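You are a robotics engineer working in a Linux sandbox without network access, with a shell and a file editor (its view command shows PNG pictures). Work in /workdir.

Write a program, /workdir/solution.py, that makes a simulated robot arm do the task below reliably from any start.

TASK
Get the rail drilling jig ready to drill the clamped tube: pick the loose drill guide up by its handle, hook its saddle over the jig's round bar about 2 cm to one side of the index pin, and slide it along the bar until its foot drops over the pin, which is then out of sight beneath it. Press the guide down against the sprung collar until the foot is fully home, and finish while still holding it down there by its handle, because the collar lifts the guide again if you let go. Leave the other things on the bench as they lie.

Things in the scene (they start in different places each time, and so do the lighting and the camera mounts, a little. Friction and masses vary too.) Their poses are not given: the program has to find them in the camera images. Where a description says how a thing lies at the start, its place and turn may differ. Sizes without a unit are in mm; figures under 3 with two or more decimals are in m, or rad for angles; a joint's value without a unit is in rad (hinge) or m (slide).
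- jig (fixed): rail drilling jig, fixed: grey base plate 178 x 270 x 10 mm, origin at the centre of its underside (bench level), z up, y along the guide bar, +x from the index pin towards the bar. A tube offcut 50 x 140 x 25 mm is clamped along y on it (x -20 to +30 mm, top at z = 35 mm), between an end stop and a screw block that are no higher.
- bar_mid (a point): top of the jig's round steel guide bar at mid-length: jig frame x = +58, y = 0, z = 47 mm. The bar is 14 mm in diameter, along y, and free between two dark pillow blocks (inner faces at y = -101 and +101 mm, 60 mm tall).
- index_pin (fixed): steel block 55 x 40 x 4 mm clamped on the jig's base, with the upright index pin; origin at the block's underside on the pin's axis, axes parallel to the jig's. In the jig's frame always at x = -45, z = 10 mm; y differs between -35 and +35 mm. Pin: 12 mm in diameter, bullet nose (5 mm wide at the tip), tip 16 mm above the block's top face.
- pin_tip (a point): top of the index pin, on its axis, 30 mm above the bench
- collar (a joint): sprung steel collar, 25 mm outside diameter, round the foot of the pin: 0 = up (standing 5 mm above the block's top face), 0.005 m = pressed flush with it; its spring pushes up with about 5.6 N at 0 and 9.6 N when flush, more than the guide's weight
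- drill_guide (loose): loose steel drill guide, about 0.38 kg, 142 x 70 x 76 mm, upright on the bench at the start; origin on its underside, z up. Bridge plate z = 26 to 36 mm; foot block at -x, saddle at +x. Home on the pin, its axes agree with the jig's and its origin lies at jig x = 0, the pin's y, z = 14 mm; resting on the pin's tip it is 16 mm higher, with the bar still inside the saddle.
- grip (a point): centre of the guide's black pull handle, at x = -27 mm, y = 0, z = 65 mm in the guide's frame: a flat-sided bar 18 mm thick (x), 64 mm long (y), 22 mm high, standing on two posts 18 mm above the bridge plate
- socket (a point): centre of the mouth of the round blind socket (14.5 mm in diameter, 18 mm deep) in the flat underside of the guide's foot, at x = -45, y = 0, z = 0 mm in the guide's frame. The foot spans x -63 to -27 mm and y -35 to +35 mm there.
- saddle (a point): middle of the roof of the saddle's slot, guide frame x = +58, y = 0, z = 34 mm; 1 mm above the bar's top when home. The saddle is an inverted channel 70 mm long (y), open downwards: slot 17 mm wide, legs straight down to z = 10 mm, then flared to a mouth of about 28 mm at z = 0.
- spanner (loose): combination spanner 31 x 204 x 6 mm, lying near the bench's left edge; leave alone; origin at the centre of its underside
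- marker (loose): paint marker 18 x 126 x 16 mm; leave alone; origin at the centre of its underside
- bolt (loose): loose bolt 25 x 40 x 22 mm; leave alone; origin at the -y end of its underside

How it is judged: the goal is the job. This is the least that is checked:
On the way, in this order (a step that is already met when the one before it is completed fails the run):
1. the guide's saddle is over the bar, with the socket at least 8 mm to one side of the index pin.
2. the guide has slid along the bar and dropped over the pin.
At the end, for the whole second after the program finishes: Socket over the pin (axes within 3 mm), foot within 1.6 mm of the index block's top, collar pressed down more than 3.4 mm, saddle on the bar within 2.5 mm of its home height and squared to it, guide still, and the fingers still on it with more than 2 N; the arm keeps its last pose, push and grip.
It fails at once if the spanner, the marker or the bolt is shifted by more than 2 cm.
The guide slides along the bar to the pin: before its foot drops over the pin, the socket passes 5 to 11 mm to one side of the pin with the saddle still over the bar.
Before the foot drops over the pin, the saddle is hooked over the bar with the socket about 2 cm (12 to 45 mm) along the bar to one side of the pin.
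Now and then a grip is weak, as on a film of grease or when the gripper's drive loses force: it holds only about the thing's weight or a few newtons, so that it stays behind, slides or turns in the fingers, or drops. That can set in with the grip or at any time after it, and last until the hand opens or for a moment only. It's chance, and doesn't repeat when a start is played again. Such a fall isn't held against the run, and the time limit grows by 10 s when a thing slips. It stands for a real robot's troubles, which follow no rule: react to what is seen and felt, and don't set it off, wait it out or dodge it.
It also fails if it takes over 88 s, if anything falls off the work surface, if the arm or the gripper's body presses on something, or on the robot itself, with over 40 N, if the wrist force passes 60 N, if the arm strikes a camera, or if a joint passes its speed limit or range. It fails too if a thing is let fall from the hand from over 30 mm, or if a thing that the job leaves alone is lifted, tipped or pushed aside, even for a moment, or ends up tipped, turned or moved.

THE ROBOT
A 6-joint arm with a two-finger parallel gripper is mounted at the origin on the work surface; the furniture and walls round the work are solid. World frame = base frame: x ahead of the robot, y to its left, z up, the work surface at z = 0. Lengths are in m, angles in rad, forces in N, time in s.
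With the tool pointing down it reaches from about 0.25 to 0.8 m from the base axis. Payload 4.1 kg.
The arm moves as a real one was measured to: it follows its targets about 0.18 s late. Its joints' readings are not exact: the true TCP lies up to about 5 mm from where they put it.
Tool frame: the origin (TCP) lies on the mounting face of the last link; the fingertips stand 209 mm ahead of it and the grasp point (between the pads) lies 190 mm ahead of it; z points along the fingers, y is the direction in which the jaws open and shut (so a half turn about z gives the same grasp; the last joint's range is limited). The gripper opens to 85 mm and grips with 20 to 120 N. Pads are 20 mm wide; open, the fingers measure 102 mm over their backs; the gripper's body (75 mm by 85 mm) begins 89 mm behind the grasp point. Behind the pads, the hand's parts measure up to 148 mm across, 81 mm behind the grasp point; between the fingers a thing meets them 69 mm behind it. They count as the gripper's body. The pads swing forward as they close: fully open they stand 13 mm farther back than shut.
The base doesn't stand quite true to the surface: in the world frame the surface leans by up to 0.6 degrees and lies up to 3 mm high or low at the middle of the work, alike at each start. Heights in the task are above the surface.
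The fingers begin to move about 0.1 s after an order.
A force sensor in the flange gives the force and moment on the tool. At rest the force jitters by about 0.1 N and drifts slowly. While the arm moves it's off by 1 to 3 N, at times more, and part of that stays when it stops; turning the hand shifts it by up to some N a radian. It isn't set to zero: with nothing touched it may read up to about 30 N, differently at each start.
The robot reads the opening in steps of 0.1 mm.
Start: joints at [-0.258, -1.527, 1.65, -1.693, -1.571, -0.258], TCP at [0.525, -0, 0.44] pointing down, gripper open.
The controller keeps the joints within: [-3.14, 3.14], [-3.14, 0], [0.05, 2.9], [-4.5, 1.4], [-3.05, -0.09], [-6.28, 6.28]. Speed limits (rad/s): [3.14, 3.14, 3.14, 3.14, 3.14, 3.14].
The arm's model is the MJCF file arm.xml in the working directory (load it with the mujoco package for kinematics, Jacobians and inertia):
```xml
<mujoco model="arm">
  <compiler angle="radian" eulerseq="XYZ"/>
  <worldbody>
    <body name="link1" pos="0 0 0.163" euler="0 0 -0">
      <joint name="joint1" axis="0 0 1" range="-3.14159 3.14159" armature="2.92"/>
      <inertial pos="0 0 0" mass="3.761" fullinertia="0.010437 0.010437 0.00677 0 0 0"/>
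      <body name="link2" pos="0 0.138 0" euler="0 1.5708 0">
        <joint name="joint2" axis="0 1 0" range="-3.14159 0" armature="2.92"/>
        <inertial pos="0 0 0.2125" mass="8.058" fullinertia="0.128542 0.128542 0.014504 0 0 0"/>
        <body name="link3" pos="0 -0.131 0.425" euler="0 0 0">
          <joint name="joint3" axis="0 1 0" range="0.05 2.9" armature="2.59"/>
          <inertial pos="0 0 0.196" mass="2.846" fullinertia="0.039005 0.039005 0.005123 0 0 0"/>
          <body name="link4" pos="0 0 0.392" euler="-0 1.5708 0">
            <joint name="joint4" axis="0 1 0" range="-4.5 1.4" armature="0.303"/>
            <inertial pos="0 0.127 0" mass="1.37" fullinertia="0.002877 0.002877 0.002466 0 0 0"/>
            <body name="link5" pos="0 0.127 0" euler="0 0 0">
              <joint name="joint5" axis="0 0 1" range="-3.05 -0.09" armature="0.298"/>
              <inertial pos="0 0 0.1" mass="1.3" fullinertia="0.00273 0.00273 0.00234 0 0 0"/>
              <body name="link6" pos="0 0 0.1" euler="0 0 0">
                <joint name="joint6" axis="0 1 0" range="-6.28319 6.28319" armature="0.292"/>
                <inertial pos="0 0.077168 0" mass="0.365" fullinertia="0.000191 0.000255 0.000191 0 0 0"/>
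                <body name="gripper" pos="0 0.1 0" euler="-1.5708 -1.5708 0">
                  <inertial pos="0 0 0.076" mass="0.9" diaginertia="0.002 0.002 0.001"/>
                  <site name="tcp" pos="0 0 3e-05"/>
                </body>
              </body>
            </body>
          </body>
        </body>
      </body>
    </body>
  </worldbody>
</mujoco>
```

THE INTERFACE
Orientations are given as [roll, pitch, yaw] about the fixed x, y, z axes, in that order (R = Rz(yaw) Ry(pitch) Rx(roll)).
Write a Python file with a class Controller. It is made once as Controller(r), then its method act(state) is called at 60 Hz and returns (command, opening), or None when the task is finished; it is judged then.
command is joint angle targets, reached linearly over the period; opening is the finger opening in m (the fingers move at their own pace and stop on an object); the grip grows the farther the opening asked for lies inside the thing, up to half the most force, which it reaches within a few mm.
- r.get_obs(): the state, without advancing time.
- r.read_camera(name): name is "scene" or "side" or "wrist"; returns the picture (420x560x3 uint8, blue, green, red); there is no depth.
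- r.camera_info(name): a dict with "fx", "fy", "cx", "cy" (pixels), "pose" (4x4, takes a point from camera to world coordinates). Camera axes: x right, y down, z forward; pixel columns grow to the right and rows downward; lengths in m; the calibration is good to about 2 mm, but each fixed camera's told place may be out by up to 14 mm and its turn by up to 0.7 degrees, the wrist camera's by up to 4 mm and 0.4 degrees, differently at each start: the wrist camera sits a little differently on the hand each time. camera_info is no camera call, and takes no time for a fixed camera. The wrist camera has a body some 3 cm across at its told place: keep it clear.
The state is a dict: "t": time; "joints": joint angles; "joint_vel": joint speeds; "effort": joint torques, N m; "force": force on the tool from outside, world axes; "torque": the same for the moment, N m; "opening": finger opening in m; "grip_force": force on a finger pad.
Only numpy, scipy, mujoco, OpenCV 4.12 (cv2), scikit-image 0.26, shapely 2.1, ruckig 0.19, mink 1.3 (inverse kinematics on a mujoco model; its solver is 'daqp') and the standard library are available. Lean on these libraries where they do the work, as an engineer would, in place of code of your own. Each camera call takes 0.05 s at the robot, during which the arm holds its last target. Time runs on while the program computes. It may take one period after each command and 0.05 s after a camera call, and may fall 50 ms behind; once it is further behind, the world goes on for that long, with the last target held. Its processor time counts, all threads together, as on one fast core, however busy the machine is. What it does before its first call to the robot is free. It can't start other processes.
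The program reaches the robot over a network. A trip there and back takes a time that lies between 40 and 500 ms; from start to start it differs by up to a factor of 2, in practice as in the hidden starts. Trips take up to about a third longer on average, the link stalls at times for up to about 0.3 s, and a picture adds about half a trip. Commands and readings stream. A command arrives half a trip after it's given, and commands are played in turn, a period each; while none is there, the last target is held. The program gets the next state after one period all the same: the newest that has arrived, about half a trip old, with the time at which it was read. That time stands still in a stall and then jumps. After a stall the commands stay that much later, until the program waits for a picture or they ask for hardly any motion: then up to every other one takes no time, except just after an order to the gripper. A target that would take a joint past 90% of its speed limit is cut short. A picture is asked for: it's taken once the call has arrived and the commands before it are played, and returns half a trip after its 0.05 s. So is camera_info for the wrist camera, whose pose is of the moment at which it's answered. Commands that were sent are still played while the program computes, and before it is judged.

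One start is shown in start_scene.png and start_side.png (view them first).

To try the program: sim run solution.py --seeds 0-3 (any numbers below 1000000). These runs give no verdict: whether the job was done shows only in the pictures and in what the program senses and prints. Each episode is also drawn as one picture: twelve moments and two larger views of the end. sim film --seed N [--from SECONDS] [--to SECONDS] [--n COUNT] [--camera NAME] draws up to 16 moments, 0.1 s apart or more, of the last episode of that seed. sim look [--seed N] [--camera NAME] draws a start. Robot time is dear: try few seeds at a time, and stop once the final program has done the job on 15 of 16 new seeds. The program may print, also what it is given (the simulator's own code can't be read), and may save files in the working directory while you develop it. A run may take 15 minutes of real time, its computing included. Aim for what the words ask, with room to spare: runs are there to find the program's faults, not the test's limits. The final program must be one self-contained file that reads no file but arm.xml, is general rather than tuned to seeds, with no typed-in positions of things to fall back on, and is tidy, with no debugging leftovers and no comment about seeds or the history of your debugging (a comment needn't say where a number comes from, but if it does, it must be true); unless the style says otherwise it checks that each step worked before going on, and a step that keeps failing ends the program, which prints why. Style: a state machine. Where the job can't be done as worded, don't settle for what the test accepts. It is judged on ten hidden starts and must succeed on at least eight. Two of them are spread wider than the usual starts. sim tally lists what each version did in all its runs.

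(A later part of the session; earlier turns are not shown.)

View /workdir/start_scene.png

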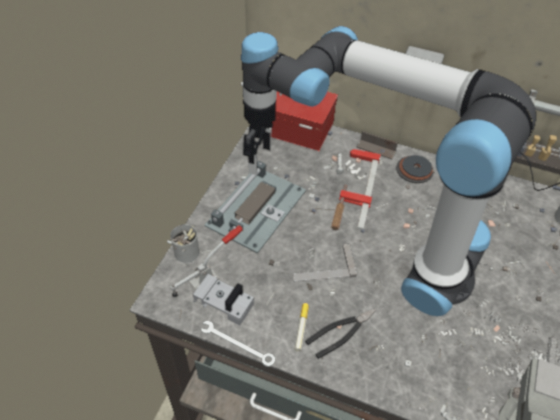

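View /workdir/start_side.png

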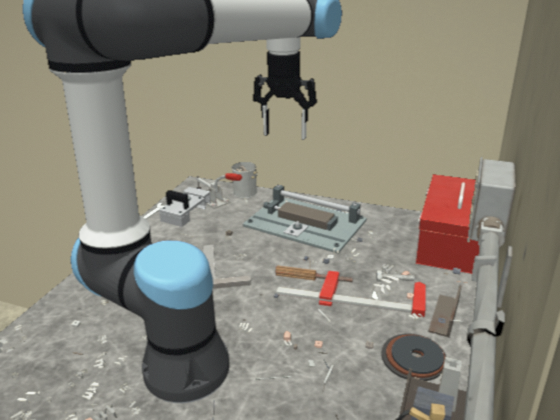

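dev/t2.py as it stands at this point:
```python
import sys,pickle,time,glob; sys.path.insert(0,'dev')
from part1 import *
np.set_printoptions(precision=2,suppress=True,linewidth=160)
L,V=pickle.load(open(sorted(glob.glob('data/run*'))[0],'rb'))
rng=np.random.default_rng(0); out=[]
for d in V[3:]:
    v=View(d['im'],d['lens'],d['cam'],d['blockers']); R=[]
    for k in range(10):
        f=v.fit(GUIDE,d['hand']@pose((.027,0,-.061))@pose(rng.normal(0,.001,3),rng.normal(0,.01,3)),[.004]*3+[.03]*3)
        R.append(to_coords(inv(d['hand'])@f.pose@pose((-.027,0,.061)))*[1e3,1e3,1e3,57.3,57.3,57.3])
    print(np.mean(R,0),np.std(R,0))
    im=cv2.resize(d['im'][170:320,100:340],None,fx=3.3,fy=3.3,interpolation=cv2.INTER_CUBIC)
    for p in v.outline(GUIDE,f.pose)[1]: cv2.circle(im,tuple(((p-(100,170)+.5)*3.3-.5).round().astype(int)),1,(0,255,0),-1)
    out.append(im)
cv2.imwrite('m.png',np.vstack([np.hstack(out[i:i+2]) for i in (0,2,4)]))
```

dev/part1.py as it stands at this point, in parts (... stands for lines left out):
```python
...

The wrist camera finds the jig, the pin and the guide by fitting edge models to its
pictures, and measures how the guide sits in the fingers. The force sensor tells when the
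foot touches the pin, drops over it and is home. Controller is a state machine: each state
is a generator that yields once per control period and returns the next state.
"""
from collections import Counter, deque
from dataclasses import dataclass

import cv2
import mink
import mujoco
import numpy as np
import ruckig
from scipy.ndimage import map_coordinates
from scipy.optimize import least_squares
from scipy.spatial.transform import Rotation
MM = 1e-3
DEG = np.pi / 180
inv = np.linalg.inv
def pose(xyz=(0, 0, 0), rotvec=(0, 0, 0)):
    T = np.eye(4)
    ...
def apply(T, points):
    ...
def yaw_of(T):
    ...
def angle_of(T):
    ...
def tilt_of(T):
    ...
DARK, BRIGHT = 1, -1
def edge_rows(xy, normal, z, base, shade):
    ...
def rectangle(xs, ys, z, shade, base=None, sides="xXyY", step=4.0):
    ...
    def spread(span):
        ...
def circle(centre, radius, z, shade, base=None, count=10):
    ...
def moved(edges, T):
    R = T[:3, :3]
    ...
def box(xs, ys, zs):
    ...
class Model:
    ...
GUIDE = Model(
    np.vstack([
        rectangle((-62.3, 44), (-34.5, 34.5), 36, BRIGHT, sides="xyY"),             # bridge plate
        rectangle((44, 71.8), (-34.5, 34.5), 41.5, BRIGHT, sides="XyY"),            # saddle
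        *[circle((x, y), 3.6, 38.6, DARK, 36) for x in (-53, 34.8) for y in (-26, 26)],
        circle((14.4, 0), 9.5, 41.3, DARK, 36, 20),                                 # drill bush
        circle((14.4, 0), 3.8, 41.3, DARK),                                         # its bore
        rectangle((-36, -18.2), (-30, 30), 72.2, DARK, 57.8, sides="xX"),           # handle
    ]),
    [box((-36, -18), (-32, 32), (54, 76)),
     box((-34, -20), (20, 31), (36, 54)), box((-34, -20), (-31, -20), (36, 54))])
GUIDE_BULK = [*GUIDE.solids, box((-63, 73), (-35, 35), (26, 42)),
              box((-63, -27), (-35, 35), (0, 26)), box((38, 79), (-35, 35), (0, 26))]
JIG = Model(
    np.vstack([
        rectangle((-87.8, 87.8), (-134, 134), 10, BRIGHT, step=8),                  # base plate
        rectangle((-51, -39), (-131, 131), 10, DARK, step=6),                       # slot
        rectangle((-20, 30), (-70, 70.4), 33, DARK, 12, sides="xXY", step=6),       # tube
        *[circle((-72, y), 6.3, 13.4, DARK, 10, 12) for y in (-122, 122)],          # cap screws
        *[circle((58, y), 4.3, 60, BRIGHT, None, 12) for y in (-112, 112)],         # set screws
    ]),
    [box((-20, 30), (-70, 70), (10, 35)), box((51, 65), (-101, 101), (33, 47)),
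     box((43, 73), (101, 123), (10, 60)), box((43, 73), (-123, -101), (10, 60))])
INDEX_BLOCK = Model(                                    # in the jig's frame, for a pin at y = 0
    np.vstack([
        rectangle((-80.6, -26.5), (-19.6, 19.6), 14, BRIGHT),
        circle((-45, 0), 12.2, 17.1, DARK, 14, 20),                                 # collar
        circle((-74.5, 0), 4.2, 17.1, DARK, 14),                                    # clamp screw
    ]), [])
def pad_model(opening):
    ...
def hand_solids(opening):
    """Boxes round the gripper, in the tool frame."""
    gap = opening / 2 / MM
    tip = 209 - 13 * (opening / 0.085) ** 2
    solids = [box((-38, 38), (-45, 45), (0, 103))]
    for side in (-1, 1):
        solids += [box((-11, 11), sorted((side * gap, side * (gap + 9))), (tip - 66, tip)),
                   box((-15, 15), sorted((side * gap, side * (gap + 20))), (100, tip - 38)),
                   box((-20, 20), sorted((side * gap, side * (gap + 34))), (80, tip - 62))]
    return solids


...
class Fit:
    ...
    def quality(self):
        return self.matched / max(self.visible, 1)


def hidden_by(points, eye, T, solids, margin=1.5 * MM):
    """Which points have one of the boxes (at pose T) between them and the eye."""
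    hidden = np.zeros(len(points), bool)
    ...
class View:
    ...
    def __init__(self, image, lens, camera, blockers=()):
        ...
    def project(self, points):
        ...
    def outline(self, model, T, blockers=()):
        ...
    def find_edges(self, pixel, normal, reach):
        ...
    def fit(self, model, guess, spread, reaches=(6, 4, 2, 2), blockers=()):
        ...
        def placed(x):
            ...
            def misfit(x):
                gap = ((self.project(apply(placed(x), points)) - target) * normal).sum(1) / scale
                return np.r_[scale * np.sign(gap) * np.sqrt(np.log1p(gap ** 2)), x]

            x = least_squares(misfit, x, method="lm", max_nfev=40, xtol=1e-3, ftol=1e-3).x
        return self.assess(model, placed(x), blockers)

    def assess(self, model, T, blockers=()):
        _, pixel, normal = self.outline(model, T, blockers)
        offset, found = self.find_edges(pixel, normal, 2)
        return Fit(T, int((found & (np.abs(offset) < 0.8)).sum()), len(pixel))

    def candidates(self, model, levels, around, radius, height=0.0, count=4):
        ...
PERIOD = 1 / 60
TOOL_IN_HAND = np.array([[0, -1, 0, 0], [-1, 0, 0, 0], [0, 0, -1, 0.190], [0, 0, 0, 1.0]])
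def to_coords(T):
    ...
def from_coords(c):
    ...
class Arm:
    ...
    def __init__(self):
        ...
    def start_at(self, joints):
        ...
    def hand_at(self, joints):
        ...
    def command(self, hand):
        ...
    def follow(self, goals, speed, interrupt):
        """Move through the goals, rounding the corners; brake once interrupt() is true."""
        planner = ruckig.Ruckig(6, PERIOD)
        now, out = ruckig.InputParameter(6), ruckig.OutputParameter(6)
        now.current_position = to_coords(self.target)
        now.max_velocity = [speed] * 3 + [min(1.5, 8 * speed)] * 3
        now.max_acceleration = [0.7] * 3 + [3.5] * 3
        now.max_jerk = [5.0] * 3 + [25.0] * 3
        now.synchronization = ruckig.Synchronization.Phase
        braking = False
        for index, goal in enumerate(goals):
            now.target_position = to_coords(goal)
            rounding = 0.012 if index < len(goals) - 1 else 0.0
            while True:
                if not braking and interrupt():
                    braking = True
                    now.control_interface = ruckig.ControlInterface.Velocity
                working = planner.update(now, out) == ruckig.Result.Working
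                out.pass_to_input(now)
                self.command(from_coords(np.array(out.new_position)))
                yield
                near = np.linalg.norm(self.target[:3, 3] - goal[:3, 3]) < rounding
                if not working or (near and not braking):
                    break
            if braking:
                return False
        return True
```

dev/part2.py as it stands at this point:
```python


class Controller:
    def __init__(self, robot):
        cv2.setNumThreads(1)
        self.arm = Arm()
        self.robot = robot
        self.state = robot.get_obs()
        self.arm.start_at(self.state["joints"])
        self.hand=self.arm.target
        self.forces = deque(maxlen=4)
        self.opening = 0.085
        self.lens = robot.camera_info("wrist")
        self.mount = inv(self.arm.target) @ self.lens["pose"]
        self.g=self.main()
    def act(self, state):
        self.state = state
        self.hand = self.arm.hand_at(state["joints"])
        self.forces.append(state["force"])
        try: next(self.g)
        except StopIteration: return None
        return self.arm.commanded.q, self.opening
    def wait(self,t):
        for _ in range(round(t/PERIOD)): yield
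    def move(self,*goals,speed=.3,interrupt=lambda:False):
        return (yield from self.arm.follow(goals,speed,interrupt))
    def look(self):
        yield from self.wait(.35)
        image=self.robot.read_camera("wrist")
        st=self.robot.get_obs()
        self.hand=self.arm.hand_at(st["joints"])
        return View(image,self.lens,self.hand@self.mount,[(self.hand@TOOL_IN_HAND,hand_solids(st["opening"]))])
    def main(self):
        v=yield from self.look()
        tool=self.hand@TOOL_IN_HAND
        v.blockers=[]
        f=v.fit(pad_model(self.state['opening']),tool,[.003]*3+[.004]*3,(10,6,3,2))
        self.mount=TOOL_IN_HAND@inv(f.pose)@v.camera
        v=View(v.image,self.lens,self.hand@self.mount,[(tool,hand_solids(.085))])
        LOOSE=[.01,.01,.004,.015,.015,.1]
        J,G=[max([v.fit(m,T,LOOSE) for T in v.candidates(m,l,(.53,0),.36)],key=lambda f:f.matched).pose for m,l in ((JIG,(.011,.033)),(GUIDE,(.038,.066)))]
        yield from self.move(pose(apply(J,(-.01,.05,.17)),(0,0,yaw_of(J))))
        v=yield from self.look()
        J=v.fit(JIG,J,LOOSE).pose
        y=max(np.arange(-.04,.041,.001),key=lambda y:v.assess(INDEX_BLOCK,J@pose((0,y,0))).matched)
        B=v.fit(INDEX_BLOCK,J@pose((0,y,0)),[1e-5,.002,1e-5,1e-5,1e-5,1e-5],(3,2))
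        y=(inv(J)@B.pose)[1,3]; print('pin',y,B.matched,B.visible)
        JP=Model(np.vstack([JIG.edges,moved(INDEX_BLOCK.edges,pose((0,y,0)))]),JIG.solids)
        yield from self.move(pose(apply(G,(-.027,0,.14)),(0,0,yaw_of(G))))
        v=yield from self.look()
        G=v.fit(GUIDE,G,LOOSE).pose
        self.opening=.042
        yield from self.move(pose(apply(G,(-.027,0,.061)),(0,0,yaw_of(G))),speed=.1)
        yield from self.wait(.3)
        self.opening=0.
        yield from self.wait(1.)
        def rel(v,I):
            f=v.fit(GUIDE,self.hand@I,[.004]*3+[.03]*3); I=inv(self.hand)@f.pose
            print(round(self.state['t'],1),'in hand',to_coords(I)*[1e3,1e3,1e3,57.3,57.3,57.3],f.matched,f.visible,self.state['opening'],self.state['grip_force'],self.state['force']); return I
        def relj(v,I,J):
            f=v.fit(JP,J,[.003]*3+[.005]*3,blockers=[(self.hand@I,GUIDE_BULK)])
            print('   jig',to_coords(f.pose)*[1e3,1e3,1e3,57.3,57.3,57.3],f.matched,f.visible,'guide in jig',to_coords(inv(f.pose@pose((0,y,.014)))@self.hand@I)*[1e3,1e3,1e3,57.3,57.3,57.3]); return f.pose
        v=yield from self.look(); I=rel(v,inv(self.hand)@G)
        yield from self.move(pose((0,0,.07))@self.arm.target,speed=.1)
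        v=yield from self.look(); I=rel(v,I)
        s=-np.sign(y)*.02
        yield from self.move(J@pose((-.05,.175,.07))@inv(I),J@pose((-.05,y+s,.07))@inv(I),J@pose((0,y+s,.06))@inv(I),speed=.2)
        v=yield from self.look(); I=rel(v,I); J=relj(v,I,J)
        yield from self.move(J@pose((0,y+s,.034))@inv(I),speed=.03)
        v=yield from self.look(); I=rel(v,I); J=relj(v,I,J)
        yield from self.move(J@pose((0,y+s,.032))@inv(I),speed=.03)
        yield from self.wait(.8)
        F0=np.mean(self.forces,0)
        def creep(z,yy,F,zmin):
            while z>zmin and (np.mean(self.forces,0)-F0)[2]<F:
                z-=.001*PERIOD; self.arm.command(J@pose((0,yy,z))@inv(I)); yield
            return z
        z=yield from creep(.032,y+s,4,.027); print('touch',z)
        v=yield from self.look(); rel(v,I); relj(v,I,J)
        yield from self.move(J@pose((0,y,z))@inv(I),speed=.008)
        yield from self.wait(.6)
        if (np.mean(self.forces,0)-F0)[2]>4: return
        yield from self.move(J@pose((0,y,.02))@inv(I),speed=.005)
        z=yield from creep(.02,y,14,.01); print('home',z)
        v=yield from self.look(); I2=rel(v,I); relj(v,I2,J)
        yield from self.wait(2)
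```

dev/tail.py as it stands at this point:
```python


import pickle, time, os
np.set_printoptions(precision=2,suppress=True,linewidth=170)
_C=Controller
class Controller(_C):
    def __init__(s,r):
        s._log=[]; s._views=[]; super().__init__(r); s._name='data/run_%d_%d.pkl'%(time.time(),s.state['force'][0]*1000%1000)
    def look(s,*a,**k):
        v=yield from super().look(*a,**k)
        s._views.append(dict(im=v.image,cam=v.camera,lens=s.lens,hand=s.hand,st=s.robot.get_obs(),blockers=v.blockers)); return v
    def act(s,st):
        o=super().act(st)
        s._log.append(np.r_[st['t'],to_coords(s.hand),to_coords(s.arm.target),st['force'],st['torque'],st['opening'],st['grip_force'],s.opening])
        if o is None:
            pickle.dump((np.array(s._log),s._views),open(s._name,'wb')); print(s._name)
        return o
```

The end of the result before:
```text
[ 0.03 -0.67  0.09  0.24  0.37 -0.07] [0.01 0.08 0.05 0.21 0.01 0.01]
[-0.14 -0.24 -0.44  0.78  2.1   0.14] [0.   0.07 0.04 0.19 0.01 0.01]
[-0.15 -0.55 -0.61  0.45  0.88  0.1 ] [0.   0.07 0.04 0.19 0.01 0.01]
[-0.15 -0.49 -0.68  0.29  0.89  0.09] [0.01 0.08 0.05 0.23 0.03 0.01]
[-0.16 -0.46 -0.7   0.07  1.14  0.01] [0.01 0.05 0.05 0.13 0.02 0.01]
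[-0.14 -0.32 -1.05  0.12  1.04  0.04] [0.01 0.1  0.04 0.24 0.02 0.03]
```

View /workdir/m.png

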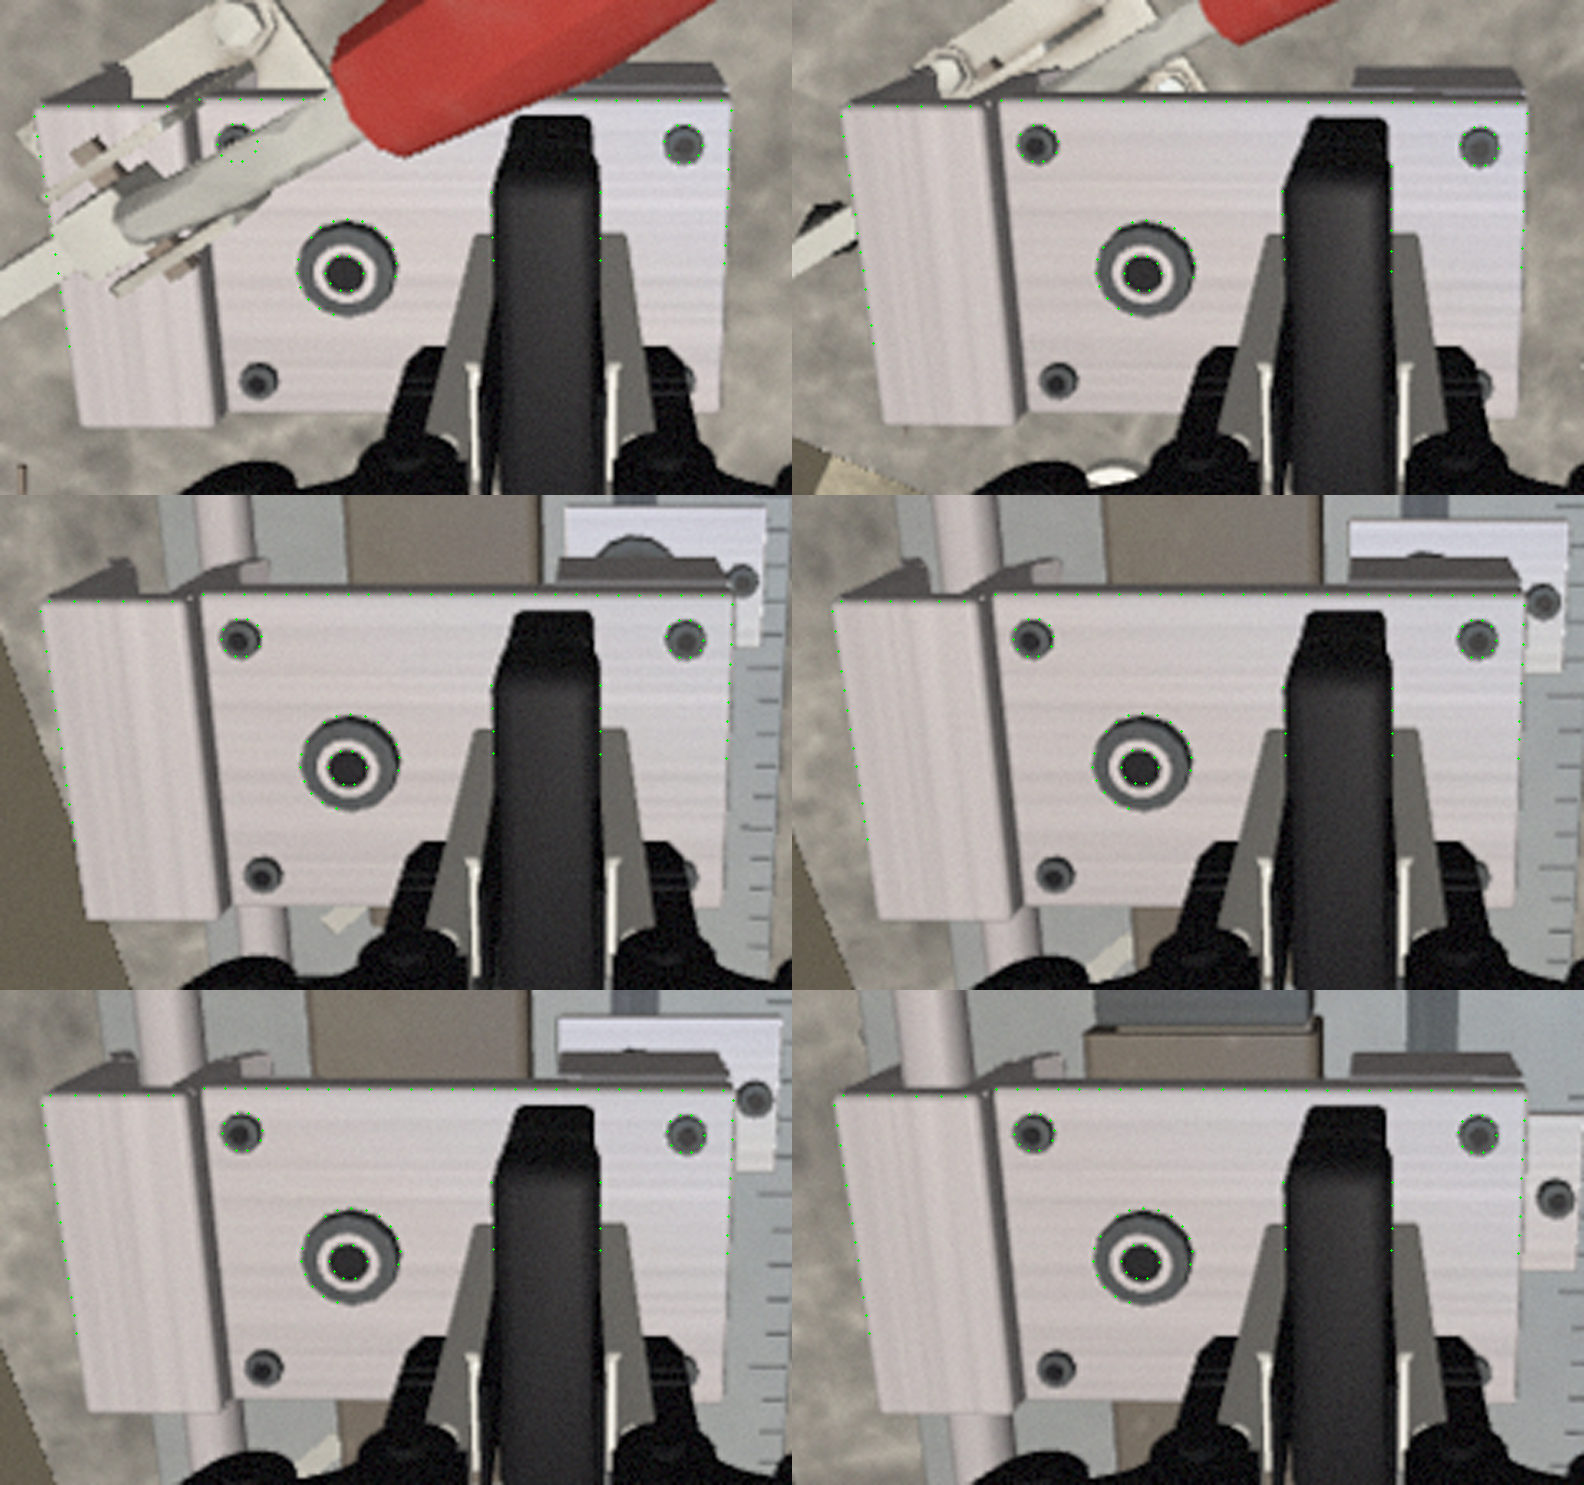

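```bash
cd /workdir; python - <<'E'
s=open('dev/part1.py').read()
s=s.replace('''                   box((-15, 15), sorted((side * gap, side * (gap + 20))), (100, tip - 38)),
                   box((-20, 20), sorted((side * gap, side * (gap + 34))), (80, tip - 62))]''','''                   box((-13, 13), sorted((side * gap, side * (gap + 19))), (100, tip - 46)),
                   box((-18, 18), sorted((side * gap, side * (gap + 34))), (80, tip - 78))]''')
s=s.replace("from dataclasses import dataclass\n","from dataclasses import dataclass\nfrom enum import Enum, auto\nfrom itertools import product\n")
s=s.replace('''        return self.matched / max(self.visible, 1)
''','''        return self.matched / max(self.visible, 1)

    @property
    def good(self):
        return self.matched >= 50 and self.quality >= 0.7
''')
s=s.replace('''    def assess(self''','''    def best_fit(self, model, guesses, spread):
        """The best of the fits from several rough guesses."""
        fits = [self.fit(model, guess, spread, (10, 6, 4, 2)) for guess in guesses]
        best = max(fits, key=lambda fit: fit.matched * fit.quality)
        return self.fit(model, best.pose, spread, (3, 2, 2))

    def assess(self''')
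s=s.replace('''            while True:
                if not braking''','''            while True:
                if not braking''')
open('dev/part1.py','w').write(s)
E
cat > dev/part2.py <<'E'


# ------------------------------------------------------------------ the job

# Points of the guide (its own frame) and places on the jig (the home frame, which is
# where the guide's frame lies when the foot is fully home).
GRASP = pose((-0.027, 0, 0.061))        # the hand on the handle, fingertips clear of the bridge
SOCKET = np.array([-0.045, 0, 0])
SADDLE = np.array([0.058, 0, 0.034])
UNDERSIDE = np.array(list(product((-0.063, 0.079), (-0.035, 0.035), [0])))
HOME_HEIGHT = 0.014                     # above the bench
PIN_TIP = 0.016                         # above home
COLLAR_TOP = 0.005
CARRY_HEIGHT = 0.056                    # clears the pillow blocks by 10 mm
LANE = -0.050                           # carried along here, the guide misses bar and blocks
LANE_END = 0.175                        # from the jig's middle: past the pillow blocks
HOOK_OFFSET = 0.020

WIDE, AJAR, SHUT = 0.085, 0.042, 0.0    # finger openings
HANDLE_READING = (0.011, 0.024)         # opening with the handle between the pads
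FIRM_GRIP = 30.0

TOUCH_FORCE = 5.0                       # forces are counted from the guide hanging free
PRESS_FORCE = 20.0                      # the collar takes 9.6 N of it when flush
STIFFNESS = 18e3                        # of the arm against a hard stop, N/m

# How far a pose may be off before a fit: x, y, z, then the turns about them.
LEVEL_GUESS = (0.01, 0.01, 0.004, 0.015, 0.015, 0.1)
FREE_GUESS = (0.01, 0.01, 0.01, 0.15, 0.15, 0.15)
HELD_GUESS = (0.004, 0.004, 0.004, 0.03, 0.03, 0.03)
FIXED_GUESS = (0.002, 0.002, 0.002, 0.004, 0.004, 0.004)
JIG_LEVELS, GUIDE_LEVELS = (0.011, 0.033), (0.038, 0.066)

SURVEY_SHIFTS = [(0, 0), (-0.06, 0.16), (-0.06, -0.16), (-0.16, 0), (0.1, 0)]   # from the start
MAX_VISITS = 8


class State(Enum):
    SURVEY = auto()
    MEASURE_JIG = auto()
    LOCATE_GUIDE = auto()
    GRASP = auto()
    LIFT = auto()
    CARRY = auto()
    HOOK = auto()
    SLIDE = auto()
    SEAT = auto()
    VERIFY = auto()
    SET_DOWN = auto()
    RELEASE = auto()
    DONE = auto()


class GiveUp(Exception):
    """The job cannot be finished."""


class Controller:
    def __init__(self, robot):
        cv2.setNumThreads(1)
        self.arm = Arm()
        self.robot = robot
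        self.reading = robot.get_obs()
        self.arm.start_at(self.reading["joints"])
        self.start = self.hand = self.arm.target
        self.lens = robot.camera_info("wrist")
        self.mount = inv(self.hand) @ self.lens["pose"]       # camera in the hand frame
        self.opening = WIDE
        self.forces = deque([self.reading["force"]], maxlen=5)
        self.force_zero = np.zeros(3)

        self.jig = None             # world poses
        self.guide = None
        self.bench_spot = None      # where the guide stood at the start
        self.pin_y = None
        self.fixture = None         # edge model of the jig with its index block
        self.held = None            # guide in the hand frame, as last seen
        self.gripped = None         # the same, as first seen in this grip
        self.hooked = False         # hooked beside the pin, and not lifted off the bar since

        self.visits = Counter()
        self.problem = "none"
        self.steps = self.run()

    def act(self, state):
        self.reading = state
        self.hand = self.arm.hand_at(state["joints"])
        self.forces.append(state["force"])
        if self.held is not None and self.holding():
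            self.guide = self.hand @ self.held
        try:
            next(self.steps)
        except StopIteration:
            return None
        return self.arm.commanded.q, self.opening

    def run(self):
        handlers = {
            State.SURVEY: self.survey, State.MEASURE_JIG: self.measure_jig,
            State.LOCATE_GUIDE: self.locate_guide, State.GRASP: self.grasp,
            State.LIFT: self.lift, State.CARRY: self.carry, State.HOOK: self.hook,
            State.SLIDE: self.slide, State.SEAT: self.seat, State.VERIFY: self.verify,
            State.SET_DOWN: self.set_down, State.RELEASE: self.release}
        state = State.SURVEY
        try:
            while state is not State.DONE:
                self.visits[state] += 1
                if self.visits[state] > MAX_VISITS:
                    raise GiveUp(f"{state.name} keeps failing; last problem: {self.problem}")
                state = yield from handlers[state]()
            print("Done: the guide is home on the pin and held down.")
        except GiveUp as reason:
            print(f"Giving up: {reason}")

    def recover(self, problem, state):
        self.problem = problem
        print(f"{self.reading['t']:.1f} s: {problem}; going to {state.name}")
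        return state

    # -------------------------------------------------------------- states

    def survey(self):
        """Calibrate the camera, and find the jig and the guide from high up."""
        for shift in SURVEY_SHIFTS:
            self.opening = WIDE
            yield from self.move(pose((*shift, 0)) @ self.start)
            view = yield from self.look()
            if self.jig is None and self.guide is None:
                self.calibrate_camera(view)
            below = self.hand[:3, 3]
            if self.jig is None:
                guesses = view.candidates(JIG, JIG_LEVELS, below, 0.3)
                fit = view.best_fit(JIG, guesses, LEVEL_GUESS)
                self.jig = fit.pose if fit.good else None
            if self.guide is None:
                guesses = view.candidates(GUIDE, GUIDE_LEVELS, below, 0.36)
                fit = view.best_fit(GUIDE, guesses, LEVEL_GUESS)
                self.guide = fit.pose if fit.good else None
            if self.jig is not None and self.guide is not None:
                return State.MEASURE_JIG if self.fixture is None else State.LOCATE_GUIDE
        raise GiveUp(f"the {'jig' if self.jig is None else 'guide'} is nowhere to be seen")

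    def measure_jig(self):
        """Look at the jig from close by, and find the pin's place along it."""
        height = 0.16 + 0.01 * self.visits[State.MEASURE_JIG]
        yield from self.move(self.jig @ pose((-0.01, 0.05, height)))
        view = yield from self.look()
        jig = view.fit(JIG, self.jig, LEVEL_GUESS)
        places = [jig.pose @ pose((0, y, 0)) for y in np.arange(-0.05, 0.051, MM)]
        guess = max(places, key=lambda T: view.assess(INDEX_BLOCK, T).matched)
        block = view.fit(INDEX_BLOCK, guess, (1e-5, 0.002, 1e-5, 1e-5, 1e-5, 1e-5), (3, 2))
        if not (jig.good and block.good):
            self.jig = None
            return self.recover("the jig or its pin was not recognised", State.SURVEY)
        self.jig = jig.pose
        self.pin_y = (inv(jig.pose) @ block.pose)[1, 3]
        block_edges = moved(INDEX_BLOCK.edges, pose((0, self.pin_y, 0)))
        self.fixture = Model(np.vstack([JIG.edges, block_edges]), JIG.solids)
        return State.LOCATE_GUIDE

    def locate_guide(self):
        """Look at the guide from above its handle until hand and guide are lined up."""
        self.opening = WIDE
        for _ in range(4):
            yield from self.move(self.guide @ GRASP @ pose((0, 0, 0.08)))
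            view = yield from self.look()
            fit = view.fit(GUIDE, self.guide, FREE_GUESS)
            if fit.quality < 0.85 or not fit.good:
                fit = self.search_fallen_guide(view)
            if not fit.good:
                self.guide = None
                return self.recover("the guide is not where expected", State.SURVEY)
            change, self.guide = inv(self.guide) @ fit.pose, fit.pose
            if tilt_of(self.guide) > 45 * DEG:
                raise GiveUp("the guide has tipped over, and its handle cannot be reached")
            if np.linalg.norm(change[:3, 3]) < 0.025 and angle_of(change) < 12 * DEG:
                if self.bench_spot is None:
                    self.bench_spot = self.guide
                return State.GRASP
        return self.recover("the views of the guide disagree", State.LOCATE_GUIDE)

    def grasp(self):
        """Come down along the guide's own axis and close on the handle."""
        self.opening = AJAR
        goal = self.guide @ GRASP
        above = (inv(goal) @ self.arm.target)[2, 3]
        yield from self.move(goal @ pose((0, 0, 0.6 * above)), goal, speed=0.12)
        yield from self.wait(0.2)
        self.opening = SHUT
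        yield from self.wait_for(lambda: self.firm() or self.dropped(), 1.8)
        self.held, self.gripped = inv(GRASP), None
        if not self.firm():
            return self.recover("no firm grip on the handle", State.RELEASE)
        if self.hooked and self.on_pin():
            yield from self.place(0, 0, COLLAR_TOP + 0.002, speed=0.02)
            return State.SEAT
        return State.LIFT

    def lift(self):
        """Raise the guide a little and see that it has come along."""
        self.hooked = False
        rest = self.arm.target @ self.held
        yield from self.move(self.arm.target @ pose((0, 0, 0.012)), speed=0.05)
        seen = yield from self.inspect()
        if self.dropped():
            return self.recover("the guide stayed behind", State.RELEASE)
        if not (seen and self.firm()) or self.shifted(inv(GRASP), 0.005, 6 * DEG):
            yield from self.lower_onto(rest)
            return self.recover("the guide slipped on lifting", State.RELEASE)
        return State.CARRY

    def carry(self):
        """Bring the guide round the pillow block to wait beside the bar."""
        now = inv(self.home) @ self.arm.target @ self.held
        rise = max(0, CARRY_HEIGHT - apply(now, UNDERSIDE)[:, 2].min())
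        entry = np.clip(now[1, 3] + self.pin_y, -LANE_END, LANE_END) - self.pin_y
        route = [now @ pose((0, 0, rise)), pose((LANE, entry, CARRY_HEIGHT)),
                 pose((LANE, self.hook_y, CARRY_HEIGHT))]
        yield from self.move(*[self.home @ T @ inv(self.held) for T in route],
                             speed=0.2, interrupt=self.dropped)
        return (yield from self.check_hold()) or State.HOOK

    def hook(self):
        """Lower the saddle over the bar beside the pin, until the foot rests on the pin's tip."""
        route = [pose((0, self.hook_y, z)) for z in (CARRY_HEIGHT - 0.005, PIN_TIP + 0.005)]
        yield from self.move(*[self.home @ T @ inv(self.held) for T in route],
                             speed=0.07, interrupt=self.dropped)
        for _ in range(3):
            if trouble := (yield from self.check_hold()):
                return trouble
            if self.aligned(self.hook_y, 0.003):
                break
            yield from self.place(0, self.hook_y, PIN_TIP + 0.005, speed=0.02)
        else:
            return self.recover("the saddle will not line up with the bar", State.SET_DOWN)
        self.hooked = True
        self.zero_force()
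        yield from self.place(0, self.hook_y, PIN_TIP + 0.0003, speed=0.015)
        if (yield from self.press_to(TOUCH_FORCE, travel=0.002)):
            return State.SLIDE
        if trouble := (yield from self.check_hold()):
            return trouble
        if abs(self.socket_offset()[2] - PIN_TIP) < 0.002:     # it gave way in the fingers
            return State.SLIDE
        return self.recover("the foot did not meet the pin's tip", State.SET_DOWN)

    def slide(self):
        """Slide along the bar on the pin's tip, until the foot drops over it."""
        socket = apply(inv(self.home) @ self.arm.target @ self.held, SOCKET) - SOCKET
        along = self.home[:3, :3] @ (-socket[0], -socket[1], 0)
        yield from self.move(pose(along) @ self.arm.target, speed=0.01,
                             interrupt=lambda: self.dropped() or self.load() > 25)
        yield from self.push_down(0.002, TOUCH_FORCE + 7)
        zero = self.force_zero
        if trouble := (yield from self.check_hold()):
            return trouble
        if self.on_pin() and (self.force() - zero)[2] < TOUCH_FORCE:
            return State.SEAT
        return self.recover("the foot has not dropped over the pin", State.SLIDE)

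    def seat(self):
        """Follow the foot down the pin, and press it home against the collar."""
        if self.gripped is None:
            if trouble := (yield from self.check_hold()):
                return trouble
            self.zero_force()
        height = self.socket_offset()[2]
        yield from self.place(0, 0, height, speed=0.01)
        yield from self.push_down(height, PRESS_FORCE - 5)
        yield from self.press_to(PRESS_FORCE, travel=0.003)
        return State.VERIFY

    def verify(self):
        """See and feel that the guide is home and firmly held there."""
        if trouble := (yield from self.check_hold()):
            return trouble
        yield from self.wait(0.15)
        if not self.firm() or self.shifted(self.gripped, 0.003, 4 * DEG):
            yield from self.relieve_collar()
            return self.recover("the handle slipped in the fingers", State.RELEASE)
        guide = inv(self.home) @ self.guide
        home = (self.aligned(0, 0.002) and abs(self.socket_offset()[2]) < 0.001
                and abs(apply(guide, SADDLE)[2] - SADDLE[2]) < 0.002)
        if home and self.push() > PRESS_FORCE - 5:
            return State.DONE
        yield from self.relieve_collar()
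        self.gripped = None
        return self.recover("the foot is not pressed home", State.SEAT)

    def set_down(self):
        """Take a badly held guide back to where it stood, to grip it afresh."""
        now = self.arm.target @ self.held
        height = HOME_HEIGHT + CARRY_HEIGHT
        rise = max(0, height - apply(inv(self.jig) @ now, UNDERSIDE)[:, 2].min())
        route = [pose((0, 0, rise)) @ now, self.bench_spot @ pose((0, 0, height))]
        yield from self.move(*[T @ inv(self.held) for T in route],
                             speed=0.2, interrupt=self.dropped)
        if not self.dropped():
            seen = yield from self.inspect()
            yield from self.lower_onto(self.bench_spot, doubt=0.005 if seen else 0.03)
        return State.RELEASE

    def release(self):
        """Open the hand and back away from wherever the guide now lies."""
        fell = self.dropped()
        self.held = self.gripped = None
        self.opening = AJAR
        yield from self.wait(0.5)
        yield from self.move(self.arm.target @ pose((0, 0, 0.05)), speed=0.15)
        if fell:
            x, y, z = self.guide[:3, 3]
            self.guide = pose((x, y, min(z, 0.03)), (0, 0, yaw_of(self.guide)))
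        return State.LOCATE_GUIDE

    # -------------------------------------------------------------- seeing

    def look(self):
        """Let the arm come to rest, then take a wrist picture."""
        yield from self.wait(0.35)
        image = self.robot.read_camera("wrist")
        self.reading = self.robot.get_obs()
        self.hand = self.arm.hand_at(self.reading["joints"])
        gripper = self.hand @ TOOL_IN_HAND, hand_solids(self.reading["opening"])
        return View(image, self.lens, self.hand @ self.mount, [gripper])

    def calibrate_camera(self, view):
        """Correct the camera's place on the hand by where it sees the open pads."""
        unmasked = View(view.image, self.lens, view.camera)
        pads = unmasked.fit(pad_model(self.reading["opening"]), self.hand @ TOOL_IN_HAND,
                            (0.003,) * 3 + (0.004,) * 3, (10, 6, 3, 2))
        if pads.good:
            self.mount = TOOL_IN_HAND @ inv(pads.pose) @ view.camera
            view.camera = self.hand @ self.mount

    def search_fallen_guide(self, view):
        """Find a guide that may have moved, and may lie tilted on the jig."""
        level = [T for height in (0.0, 0.025) for T in
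                 view.candidates(GUIDE, GUIDE_LEVELS, self.guide[:3, 3], 0.1, height, count=2)]
        top = pose((0, 0, GUIDE_LEVELS[0]))
        tilts = [(0, 0), (0.3, 0), (-0.3, 0), (0, 0.3), (0, -0.3)]
        guesses = [T @ top @ pose(rotvec=(*tilt, 0)) @ inv(top) for T in level for tilt in tilts]
        return view.best_fit(GUIDE, [self.guide, *guesses], FREE_GUESS)

    def inspect(self):
        """Measure the guide in the fingers and the jig behind it; False if no guide is seen."""
        view = yield from self.look()
        if self.dropped():
            return False
        fit = view.fit(GUIDE, self.hand @ self.held, HELD_GUESS)
        if fit.quality < 0.85 or not fit.good:
            slips = product((0.005, -0.005, -0.015, -0.025), (-0.5, -0.25, 0, 0.25, 0.5), (0, 0.25))
            guesses = [self.hand @ pose((0, 0, z), (roll, pitch, 0)) @ inv(GRASP)
                       for z, roll, pitch in slips]
            fit = view.best_fit(GUIDE, [fit.pose, *guesses], FREE_GUESS)
        if not fit.good:
            return False
        self.guide, self.held = fit.pose, inv(self.hand) @ fit.pose
        if self.gripped is None:
            self.gripped = self.held
        if np.linalg.norm(self.socket_offset()[:2]) < 0.08:
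            jig = view.fit(self.fixture, self.jig, FIXED_GUESS, (4, 2, 2),
                           blockers=[(self.guide, GUIDE_BULK)])
            if jig.good:
                self.jig = jig.pose
        yield
        return True

    def check_hold(self):
        """Inspect the guide; the state to recover in if it cannot be worked with as it is held."""
        seen = not self.dropped() and (yield from self.inspect())
        if self.dropped():
            return self.recover("the guide dropped out of the fingers", State.RELEASE)
        if seen and not self.shifted(inv(GRASP), 0.012, 10 * DEG):
            return None
        state = State.RELEASE if self.hooked else State.SET_DOWN
        return self.recover("the guide has slid or turned in the fingers", state)

    @property
    def home(self):
        return self.jig @ pose((0, self.pin_y, HOME_HEIGHT))

    @property
    def hook_y(self):
        """Where to hook on: beside the pin, towards the middle of the bar."""
        return -np.copysign(HOOK_OFFSET, self.pin_y)

    def socket_offset(self):
        return apply(inv(self.home) @ self.guide, SOCKET) - SOCKET

    def on_pin(self):
        offset = self.socket_offset()
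        return np.linalg.norm(offset[:2]) < 0.004 and offset[2] < PIN_TIP - 0.0005

    def aligned(self, y, tolerance):
        """Is the guide square to the bar, with its saddle over it and its socket at y?"""
        guide = inv(self.home) @ self.guide
        return (np.linalg.norm(self.socket_offset()[:2] - (0, y)) < tolerance
                and abs(apply(guide, SADDLE)[0] - SADDLE[0]) < tolerance
                and abs(yaw_of(guide)) < 2 * DEG and tilt_of(guide) < 4 * DEG)

    def shifted(self, reference, distance, angle):
        """Has the handle moved in the fingers from where the reference has it?"""
        change = inv(reference @ GRASP) @ self.held @ GRASP
        return np.linalg.norm(change[:3, 3]) > distance or angle_of(change) > angle

    # -------------------------------------------------------------- feeling

    def holding(self):
        return HANDLE_READING[0] < self.reading["opening"] < HANDLE_READING[1]

    def firm(self):
        return self.holding() and self.reading["grip_force"] > FIRM_GRIP

    def dropped(self):
        return self.reading["opening"] < HANDLE_READING[0]

    def force(self):
        return np.mean(self.forces, axis=0)

    def zero_force(self):
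        self.force_zero = self.force()

    def push(self):
        return (self.force() - self.force_zero)[2]

    def load(self):
        return np.linalg.norm(self.force() - self.force_zero)

    # -------------------------------------------------------------- moving

    def wait(self, seconds):
        for _ in range(round(seconds / PERIOD)):
            yield

    def wait_for(self, condition, timeout):
        for _ in range(round(timeout / PERIOD)):
            if condition():
                return
            yield

    def settle(self):
        """Wait until the readings show the result of the last command."""
        yield from self.wait(self.delay)

    def move(self, *goals, speed=0.3, interrupt=lambda: False):
        yield from self.arm.follow(goals, speed, interrupt)

    def place(self, x, y, z, speed):
        """Move the held guide, squared to the jig, to this offset from home."""
        yield from self.move(self.home @ pose((x, y, z)) @ inv(self.held),
                             speed=speed, interrupt=self.dropped)

    def step_down(self, distance):
        self.arm.command(pose(-distance * self.jig[:3, 2]) @ self.arm.target)

    def push_down(self, distance, limit):
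        """Go down by the distance, or until the load passes the limit.

        The target never leads the measured hand by more than LEAD, which bounds the force
        of an unexpected contact however late the readings are.
        """
        floor = self.arm.target[2, 3] - distance
        for _ in range(round((2 + distance / 0.001) / PERIOD)):
            height = self.arm.target[2, 3]
            if height < floor + 1e-5 or self.load() > limit or self.dropped():
                return
            room = height - max(floor, self.hand[2, 3] - LEAD)
            self.step_down(np.clip(room, 0, 0.008 * PERIOD))
            yield

    def press_to(self, force, travel):
        """Step down or up until the push is near the force; False if the travel runs out."""
        floor = self.arm.target[2, 3] - travel
        for _ in range(8):
            yield from self.settle()
            error = force - self.push()
            if abs(error) < 1 + 0.1 * force:
                return True
            step = np.clip(error / STIFFNESS if self.push() > 2 else 0.0005, -0.001, 0.0007)
            if self.arm.target[2, 3] - step < floor or self.dropped():
                break
            self.step_down(step)
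        return False

    def lower_onto(self, rest, doubt=0.005):
        """Stand the held guide at the pose, feeling for the last of the way."""
        yield from self.move(pose((0, 0, doubt)) @ rest @ inv(self.held),
                             speed=0.08, interrupt=self.dropped)
        yield from self.settle()
        self.zero_force()
        yield from self.push_down(doubt + 0.001, TOUCH_FORCE)

    def relieve_collar(self):
        """Raise the guide until the collar is up again."""
        rise = max(0.001, COLLAR_TOP + 0.002 - self.socket_offset()[2])
        yield from self.move(pose((0, 0, rise)) @ self.arm.target, speed=0.02)
E
python - <<'E'
s=open('/workdir/dev/part2.py').read()
s=s.replace('''STIFFNESS = 18e3                        # of the arm against a hard stop, N/m
''','''STIFFNESS = 18e3                        # of the arm against a hard stop, N/m
LEAD = 0.0016                           # of the target over the hand when feeling downwards
ARM_LAG = 0.35                          # from the last command until the arm is at rest
''')
s=s.replace("yield from self.wait(0.35)","yield from self.wait(ARM_LAG)")
s=s.replace('''        zero = self.force_zero
''','').replace("(self.force() - zero)[2] < TOUCH_FORCE","self.push() < TOUCH_FORCE")
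s=s.replace('''        self.lens = robot.camera_info("wrist")
''','''        self.lens = robot.camera_info("wrist")
        self.trips = deque([0.5], maxlen=5)                   # recent round trips of the link
''')
s=s.replace('''        image = self.robot.read_camera("wrist")
        self.reading = self.robot.get_obs()
''','''        image = self.robot.read_camera("wrist")
        asked, self.reading = self.reading["t"], self.robot.get_obs()
        self.trips.append((self.reading["t"] - asked) / 1.5)
''')
s=s.replace("self.wait(self.delay)","self.wait(np.median(self.trips) + ARM_LAG)")
open('/workdir/dev/part2.py','w').write(s)
E
cat > dev/tail.py <<'E'


import pickle, time, os
np.set_printoptions(precision=2,suppress=True,linewidth=170)
_C=Controller
_U=np.array([1e3,1e3,1e3,57.3,57.3,57.3])
class Controller(_C):
    def __init__(s,r):
        s._log=[]; s._views=[]; s._ev=[]; s._state=None; s._n=0
        for st in State:
            n=st.name.lower()
            if n!='done': setattr(s,n,s._wrap(n,getattr(s,n)))
        super().__init__(r); s._name='data/run_%d_%d.pkl'%(time.time(),abs(s.reading['force'][0])*1000%1000)
    def _wrap(s,n,f):
        def g():
            s._ev.append('%s %.1f'%(n,s.reading['t'])); s._state=n; s._n=0
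            return (yield from f())
        return g
    def look(s,*a,**k):
        v=yield from super().look(*a,**k)
        s._views.append(dict(im=v.image,cam=v.camera,lens=s.lens,hand=s.hand,st=s.robot.get_obs(),blockers=v.blockers,guide=s.guide,jig=s.jig,state=s._state)); return v
    def inspect(s):
        ok=yield from super().inspect()
        if ok: print('  %5.1f %-6s held'%(s.reading['t'],s._state),to_coords(s.held@GRASP)*_U,'home',to_coords(inv(s.home)@s.guide@pose(SOCKET))*_U+[45,0,0,0,0,0],'F %.1f g %.0f op %.1f'%(s.push(),s.reading['grip_force'],s.reading['opening']*1e3))
        return ok
    def _fault(s,o): return o
    def act(s,st):
        o=super().act(st); s._n+=1
        s._log.append(np.r_[st['t'],to_coords(s.hand),to_coords(s.arm.target),st['force'],st['torque'],st['opening'],st['grip_force'],s.opening])
        if o is None or len(s._log)%600==0:
            pickle.dump((np.array(s._log),s._views),open(s._name,'wb'))
        if o is None: print(', '.join(s._ev)); print(s._name,'trip',np.array(s.trips),'pin',s.pin_y,'F',s.push()); return o
        return s._fault(o)
E
cat > dev/build.sh <<'E'
cd /workdir; cat dev/part1.py dev/part2.py > solution.py; cat solution.py dev/tail.py > dev/dbg.py
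E
sh dev/build.sh; python dev/t2.py; sim run dev/dbg.py --seeds 1,2,6 || sim run dev/dbg.py --seeds 1-2
```

```text
[ 0.03 -0.67  0.09  0.24  0.37 -0.07] [0.01 0.08 0.05 0.21 0.01 0.01]
[-0.14 -0.24 -0.44  0.78  2.1   0.14] [0.   0.07 0.04 0.19 0.01 0.01]
[-0.15 -0.55 -0.61  0.45  0.88  0.1 ] [0.   0.07 0.04 0.19 0.01 0.01]
[-0.15 -0.49 -0.68  0.29  0.89  0.09] [0.01 0.08 0.05 0.23 0.03 0.01]
[-0.16 -0.46 -0.7   0.07  1.14  0.01] [0.01 0.05 0.05 0.13 0.02 0.01]
[-0.14 -0.32 -1.05  0.12  1.04  0.04] [0.01 0.1  0.04 0.24 0.02 0.03]
seed 1: ran (70.43 s, 2.39 s of it while the program computed)
  peaks (forces smoothed over 0.04 s; joint_speed as a share of its limit): {'wrist_N': 22.1, 'joint_speed': 0.42}
  printed:
       12.4 lift   held [ 0.04 -0.62 -0.1   0.47  0.04  0.05] home [-86.9  436.23  -3.39  -0.15   0.11  13.77] F -5.1 g 60 op 15.4
       17.5 carry  held [ 0.06 -0.58 -0.55  0.9   0.21  0.03] home [-50.8   20.93  55.52   0.47   0.23  -0.04] F -4.4 g 60 op 15.4
       19.9 hook   held [ 0.07 -0.59 -0.4   0.77 -0.04  0.01] home [-0.06 19.82 20.81 -0.09 -0.25 -0.11] F -5.2 g 60 op 15.4
       25.9 slide  held [ 0.05 -0.61 -0.4   0.75  0.1   0.06] home [-0.31  0.15 13.7   0.03  0.17  0.04] F 0.4 g 60 op 15.4
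       39.4 verify held [-0.01 -0.27  1.65  0.76  0.6   0.04] home [-0.17 -0.18  0.14 -0.07  0.42  0.01] F 13.6 g 65 op 15.4
    40.0 s: the foot is not pressed home; going to SEAT
       41.2 seat   held [ 0.06 -0.37  1.51  0.86  0.1   0.08] home [-0.34  0.52  5.29  0.14  0.01  0.05] F 7.1 g 63 op 15.4
       48.9 verify held [-0.01 -0.01  2.86  0.85  0.5   0.03] home [-0.05 -0.15  0.03 -0.06  0.3  -0.04] F 7.1 g 67 op 15.4
    49.6 s: the foot is not pressed home; going to SEAT
       50.7 seat   held [ 0.06 -0.12  2.85  0.93  0.08  0.06] home [-0.43  0.32  5.61  0.14  0.01  0.04] F -0.1 g 66 op 15.4
       58.6 verify held [-0.01  0.32  4.39  1.    0.49 -0.01] home [ 0.1   0.22 -0.01  0.    0.28 -0.13] F 8.6 g 71 op 15.4
    59.2 s: the foot is not pressed home; going to SEAT
       60.4 seat   held [0.06 0.1  4.63 1.19 0.14 0.02] home [-0.43  0.77  5.71  0.29  0.05 -0.03] F -0.4 g 69 op 15.4
       68.4 verify held [-0.02  0.27  4.69  1.39  0.55  0.03] home [ 0.57 -0.3  -0.08  0.05  0.21 -0.03] F 18.8 g 77 op 15.4
    Done: the guide is home on the pin and held down.
    survey 0.2, measure_jig 1.4, locate_guide 5.8, grasp 8.8, lift 10.8, carry 12.4, hook 17.5, slide 22.1, seat 25.9, verify 38.3, seat 40.0, verify 47.7, seat 49.6, verify 57.5, seat 59.2, verify 67.3
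    data/run_1799222421_529.pkl trip [0.51 0.49 0.49 0.56 0.48] pin -0.033004621290540354 F 18.86170391514154
seed 2: ran (32.47 s, 1.71 s of it while the program computed)
  peaks (forces smoothed over 0.04 s; joint_speed as a share of its limit): {'wrist_N': 14.02, 'joint_speed': 0.42}
  printed:
       11.3 lift   held [ 0.06 -0.22 -0.31  0.15  0.07 -0.07] home [-65.91 253.6   -2.62  -0.13   0.13  -1.07] F -11.2 g 59 op 15.4
       14.8 carry  held [ 0.07 -0.05 -0.76  0.03  0.19 -0.03] home [-50.86 -19.39  55.44  -0.16   0.15  -0.02] F -10.4 g 59 op 15.4
       17.2 hook   held [ 0.08 -0.07 -0.66  0.01  0.   -0.08] home [ -0.41 -20.34  20.73  -0.06  -0.18  -0.1 ] F -10.9 g 59 op 15.4
       22.8 slide  held [ 0.09 -0.07 -0.7   0.07 -0.02 -0.09] home [-0.32  0.19 13.29  0.04  0.    0.  ] F 0.2 g 59 op 15.4
       30.6 verify held [ 0.07 -0.   -0.83 -0.06  0.17 -0.13] home [ 0.32 -0.08 -0.3  -0.14  0.06 -0.05] F 18.8 g 61 op 15.4
    Done: the guide is home on the pin and held down.
    survey 0.2, measure_jig 1.2, locate_guide 5.6, grasp 8.0, lift 9.9, carry 11.3, hook 14.8, slide 19.1, seat 22.8, verify 29.6
    data/run_1799222421_182.pkl trip [0.43 0.39 0.43 0.47 0.42] pin 0.010994826248219059 F 18.72782682215039
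seed 6: ran (45.73 s, 1.72 s of it while the program computed)
  peaks (forces smoothed over 0.04 s; joint_speed as a share of its limit): {'wrist_N': 15.4, 'joint_speed': 0.49}
  printed:
       11.8 lift   held [ 0.08 -0.65 -0.39  0.12  0.06  0.08] home [-137.15  288.27   -1.52    0.52    0.25   22.3 ] F -2.3 g 60 op 15.3
       15.5 carry  held [ 0.12 -0.01 -6.72  1.09  0.12  0.02] home [-50.36  22.46  50.31   0.9    0.08  -0.12] F -1.9 g 66 op 14.4
       17.9 hook   held [ 0.13 -0.03 -6.84  1.18 -0.02  0.03] home [-0.22 19.72 20.43  0.03 -0.13 -0.05] F -2.0 g 66 op 14.4
       23.1 slide  held [ 0.12 -0.03 -6.95  1.25 -0.04  0.05] home [-0.2   0.22 13.76  0.08  0.02  0.04] F -0.1 g 66 op 14.4
       31.3 verify held [ 0.15  0.04 -6.88  1.56  0.33  0.14] home [ 0.35 -0.06  0.54  0.22  0.3   0.12] F 17.4 g 68 op 14.4
    31.9 s: the handle slipped in the fingers; going to RELEASE
       38.3 seat   held [ 0.08 -0.41 -0.41 -0.06  0.01  0.1 ] home [-0.3  -0.39  6.31 -0.1   0.02  0.06] F -0.3 g 60 op 15.3
       43.8 verify held [ 0.07 -0.31 -0.58  0.23  0.25  0.08] home [ 0.52  0.23  0.43  0.23  0.09 -0.05] F 18.1 g 62 op 15.3
    Done: the guide is home on the pin and held down.
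    survey 0.2, measure_jig 1.4, locate_guide 5.8, grasp 8.3, lift 10.3, carry 11.8, hook 15.5, slide 19.2, seat 23.1, verify 30.2, release 31.9, locate_guide 33.2, grasp 34.7, seat 37.2, verify 42.7
    data/run_1799222421_60.pkl trip [0.47 0.47 0.47 0.47 0.5 ] pin -0.02629275159702571 F 18.193177896850617
seed 1 drawn, picture: /workdir/pics/film_6_1.png
seed 2 drawn, picture: /workdir/pics/film_6_2.png
seed 6 drawn, picture: /workdir/pics/film_6_6.png
3 run
```

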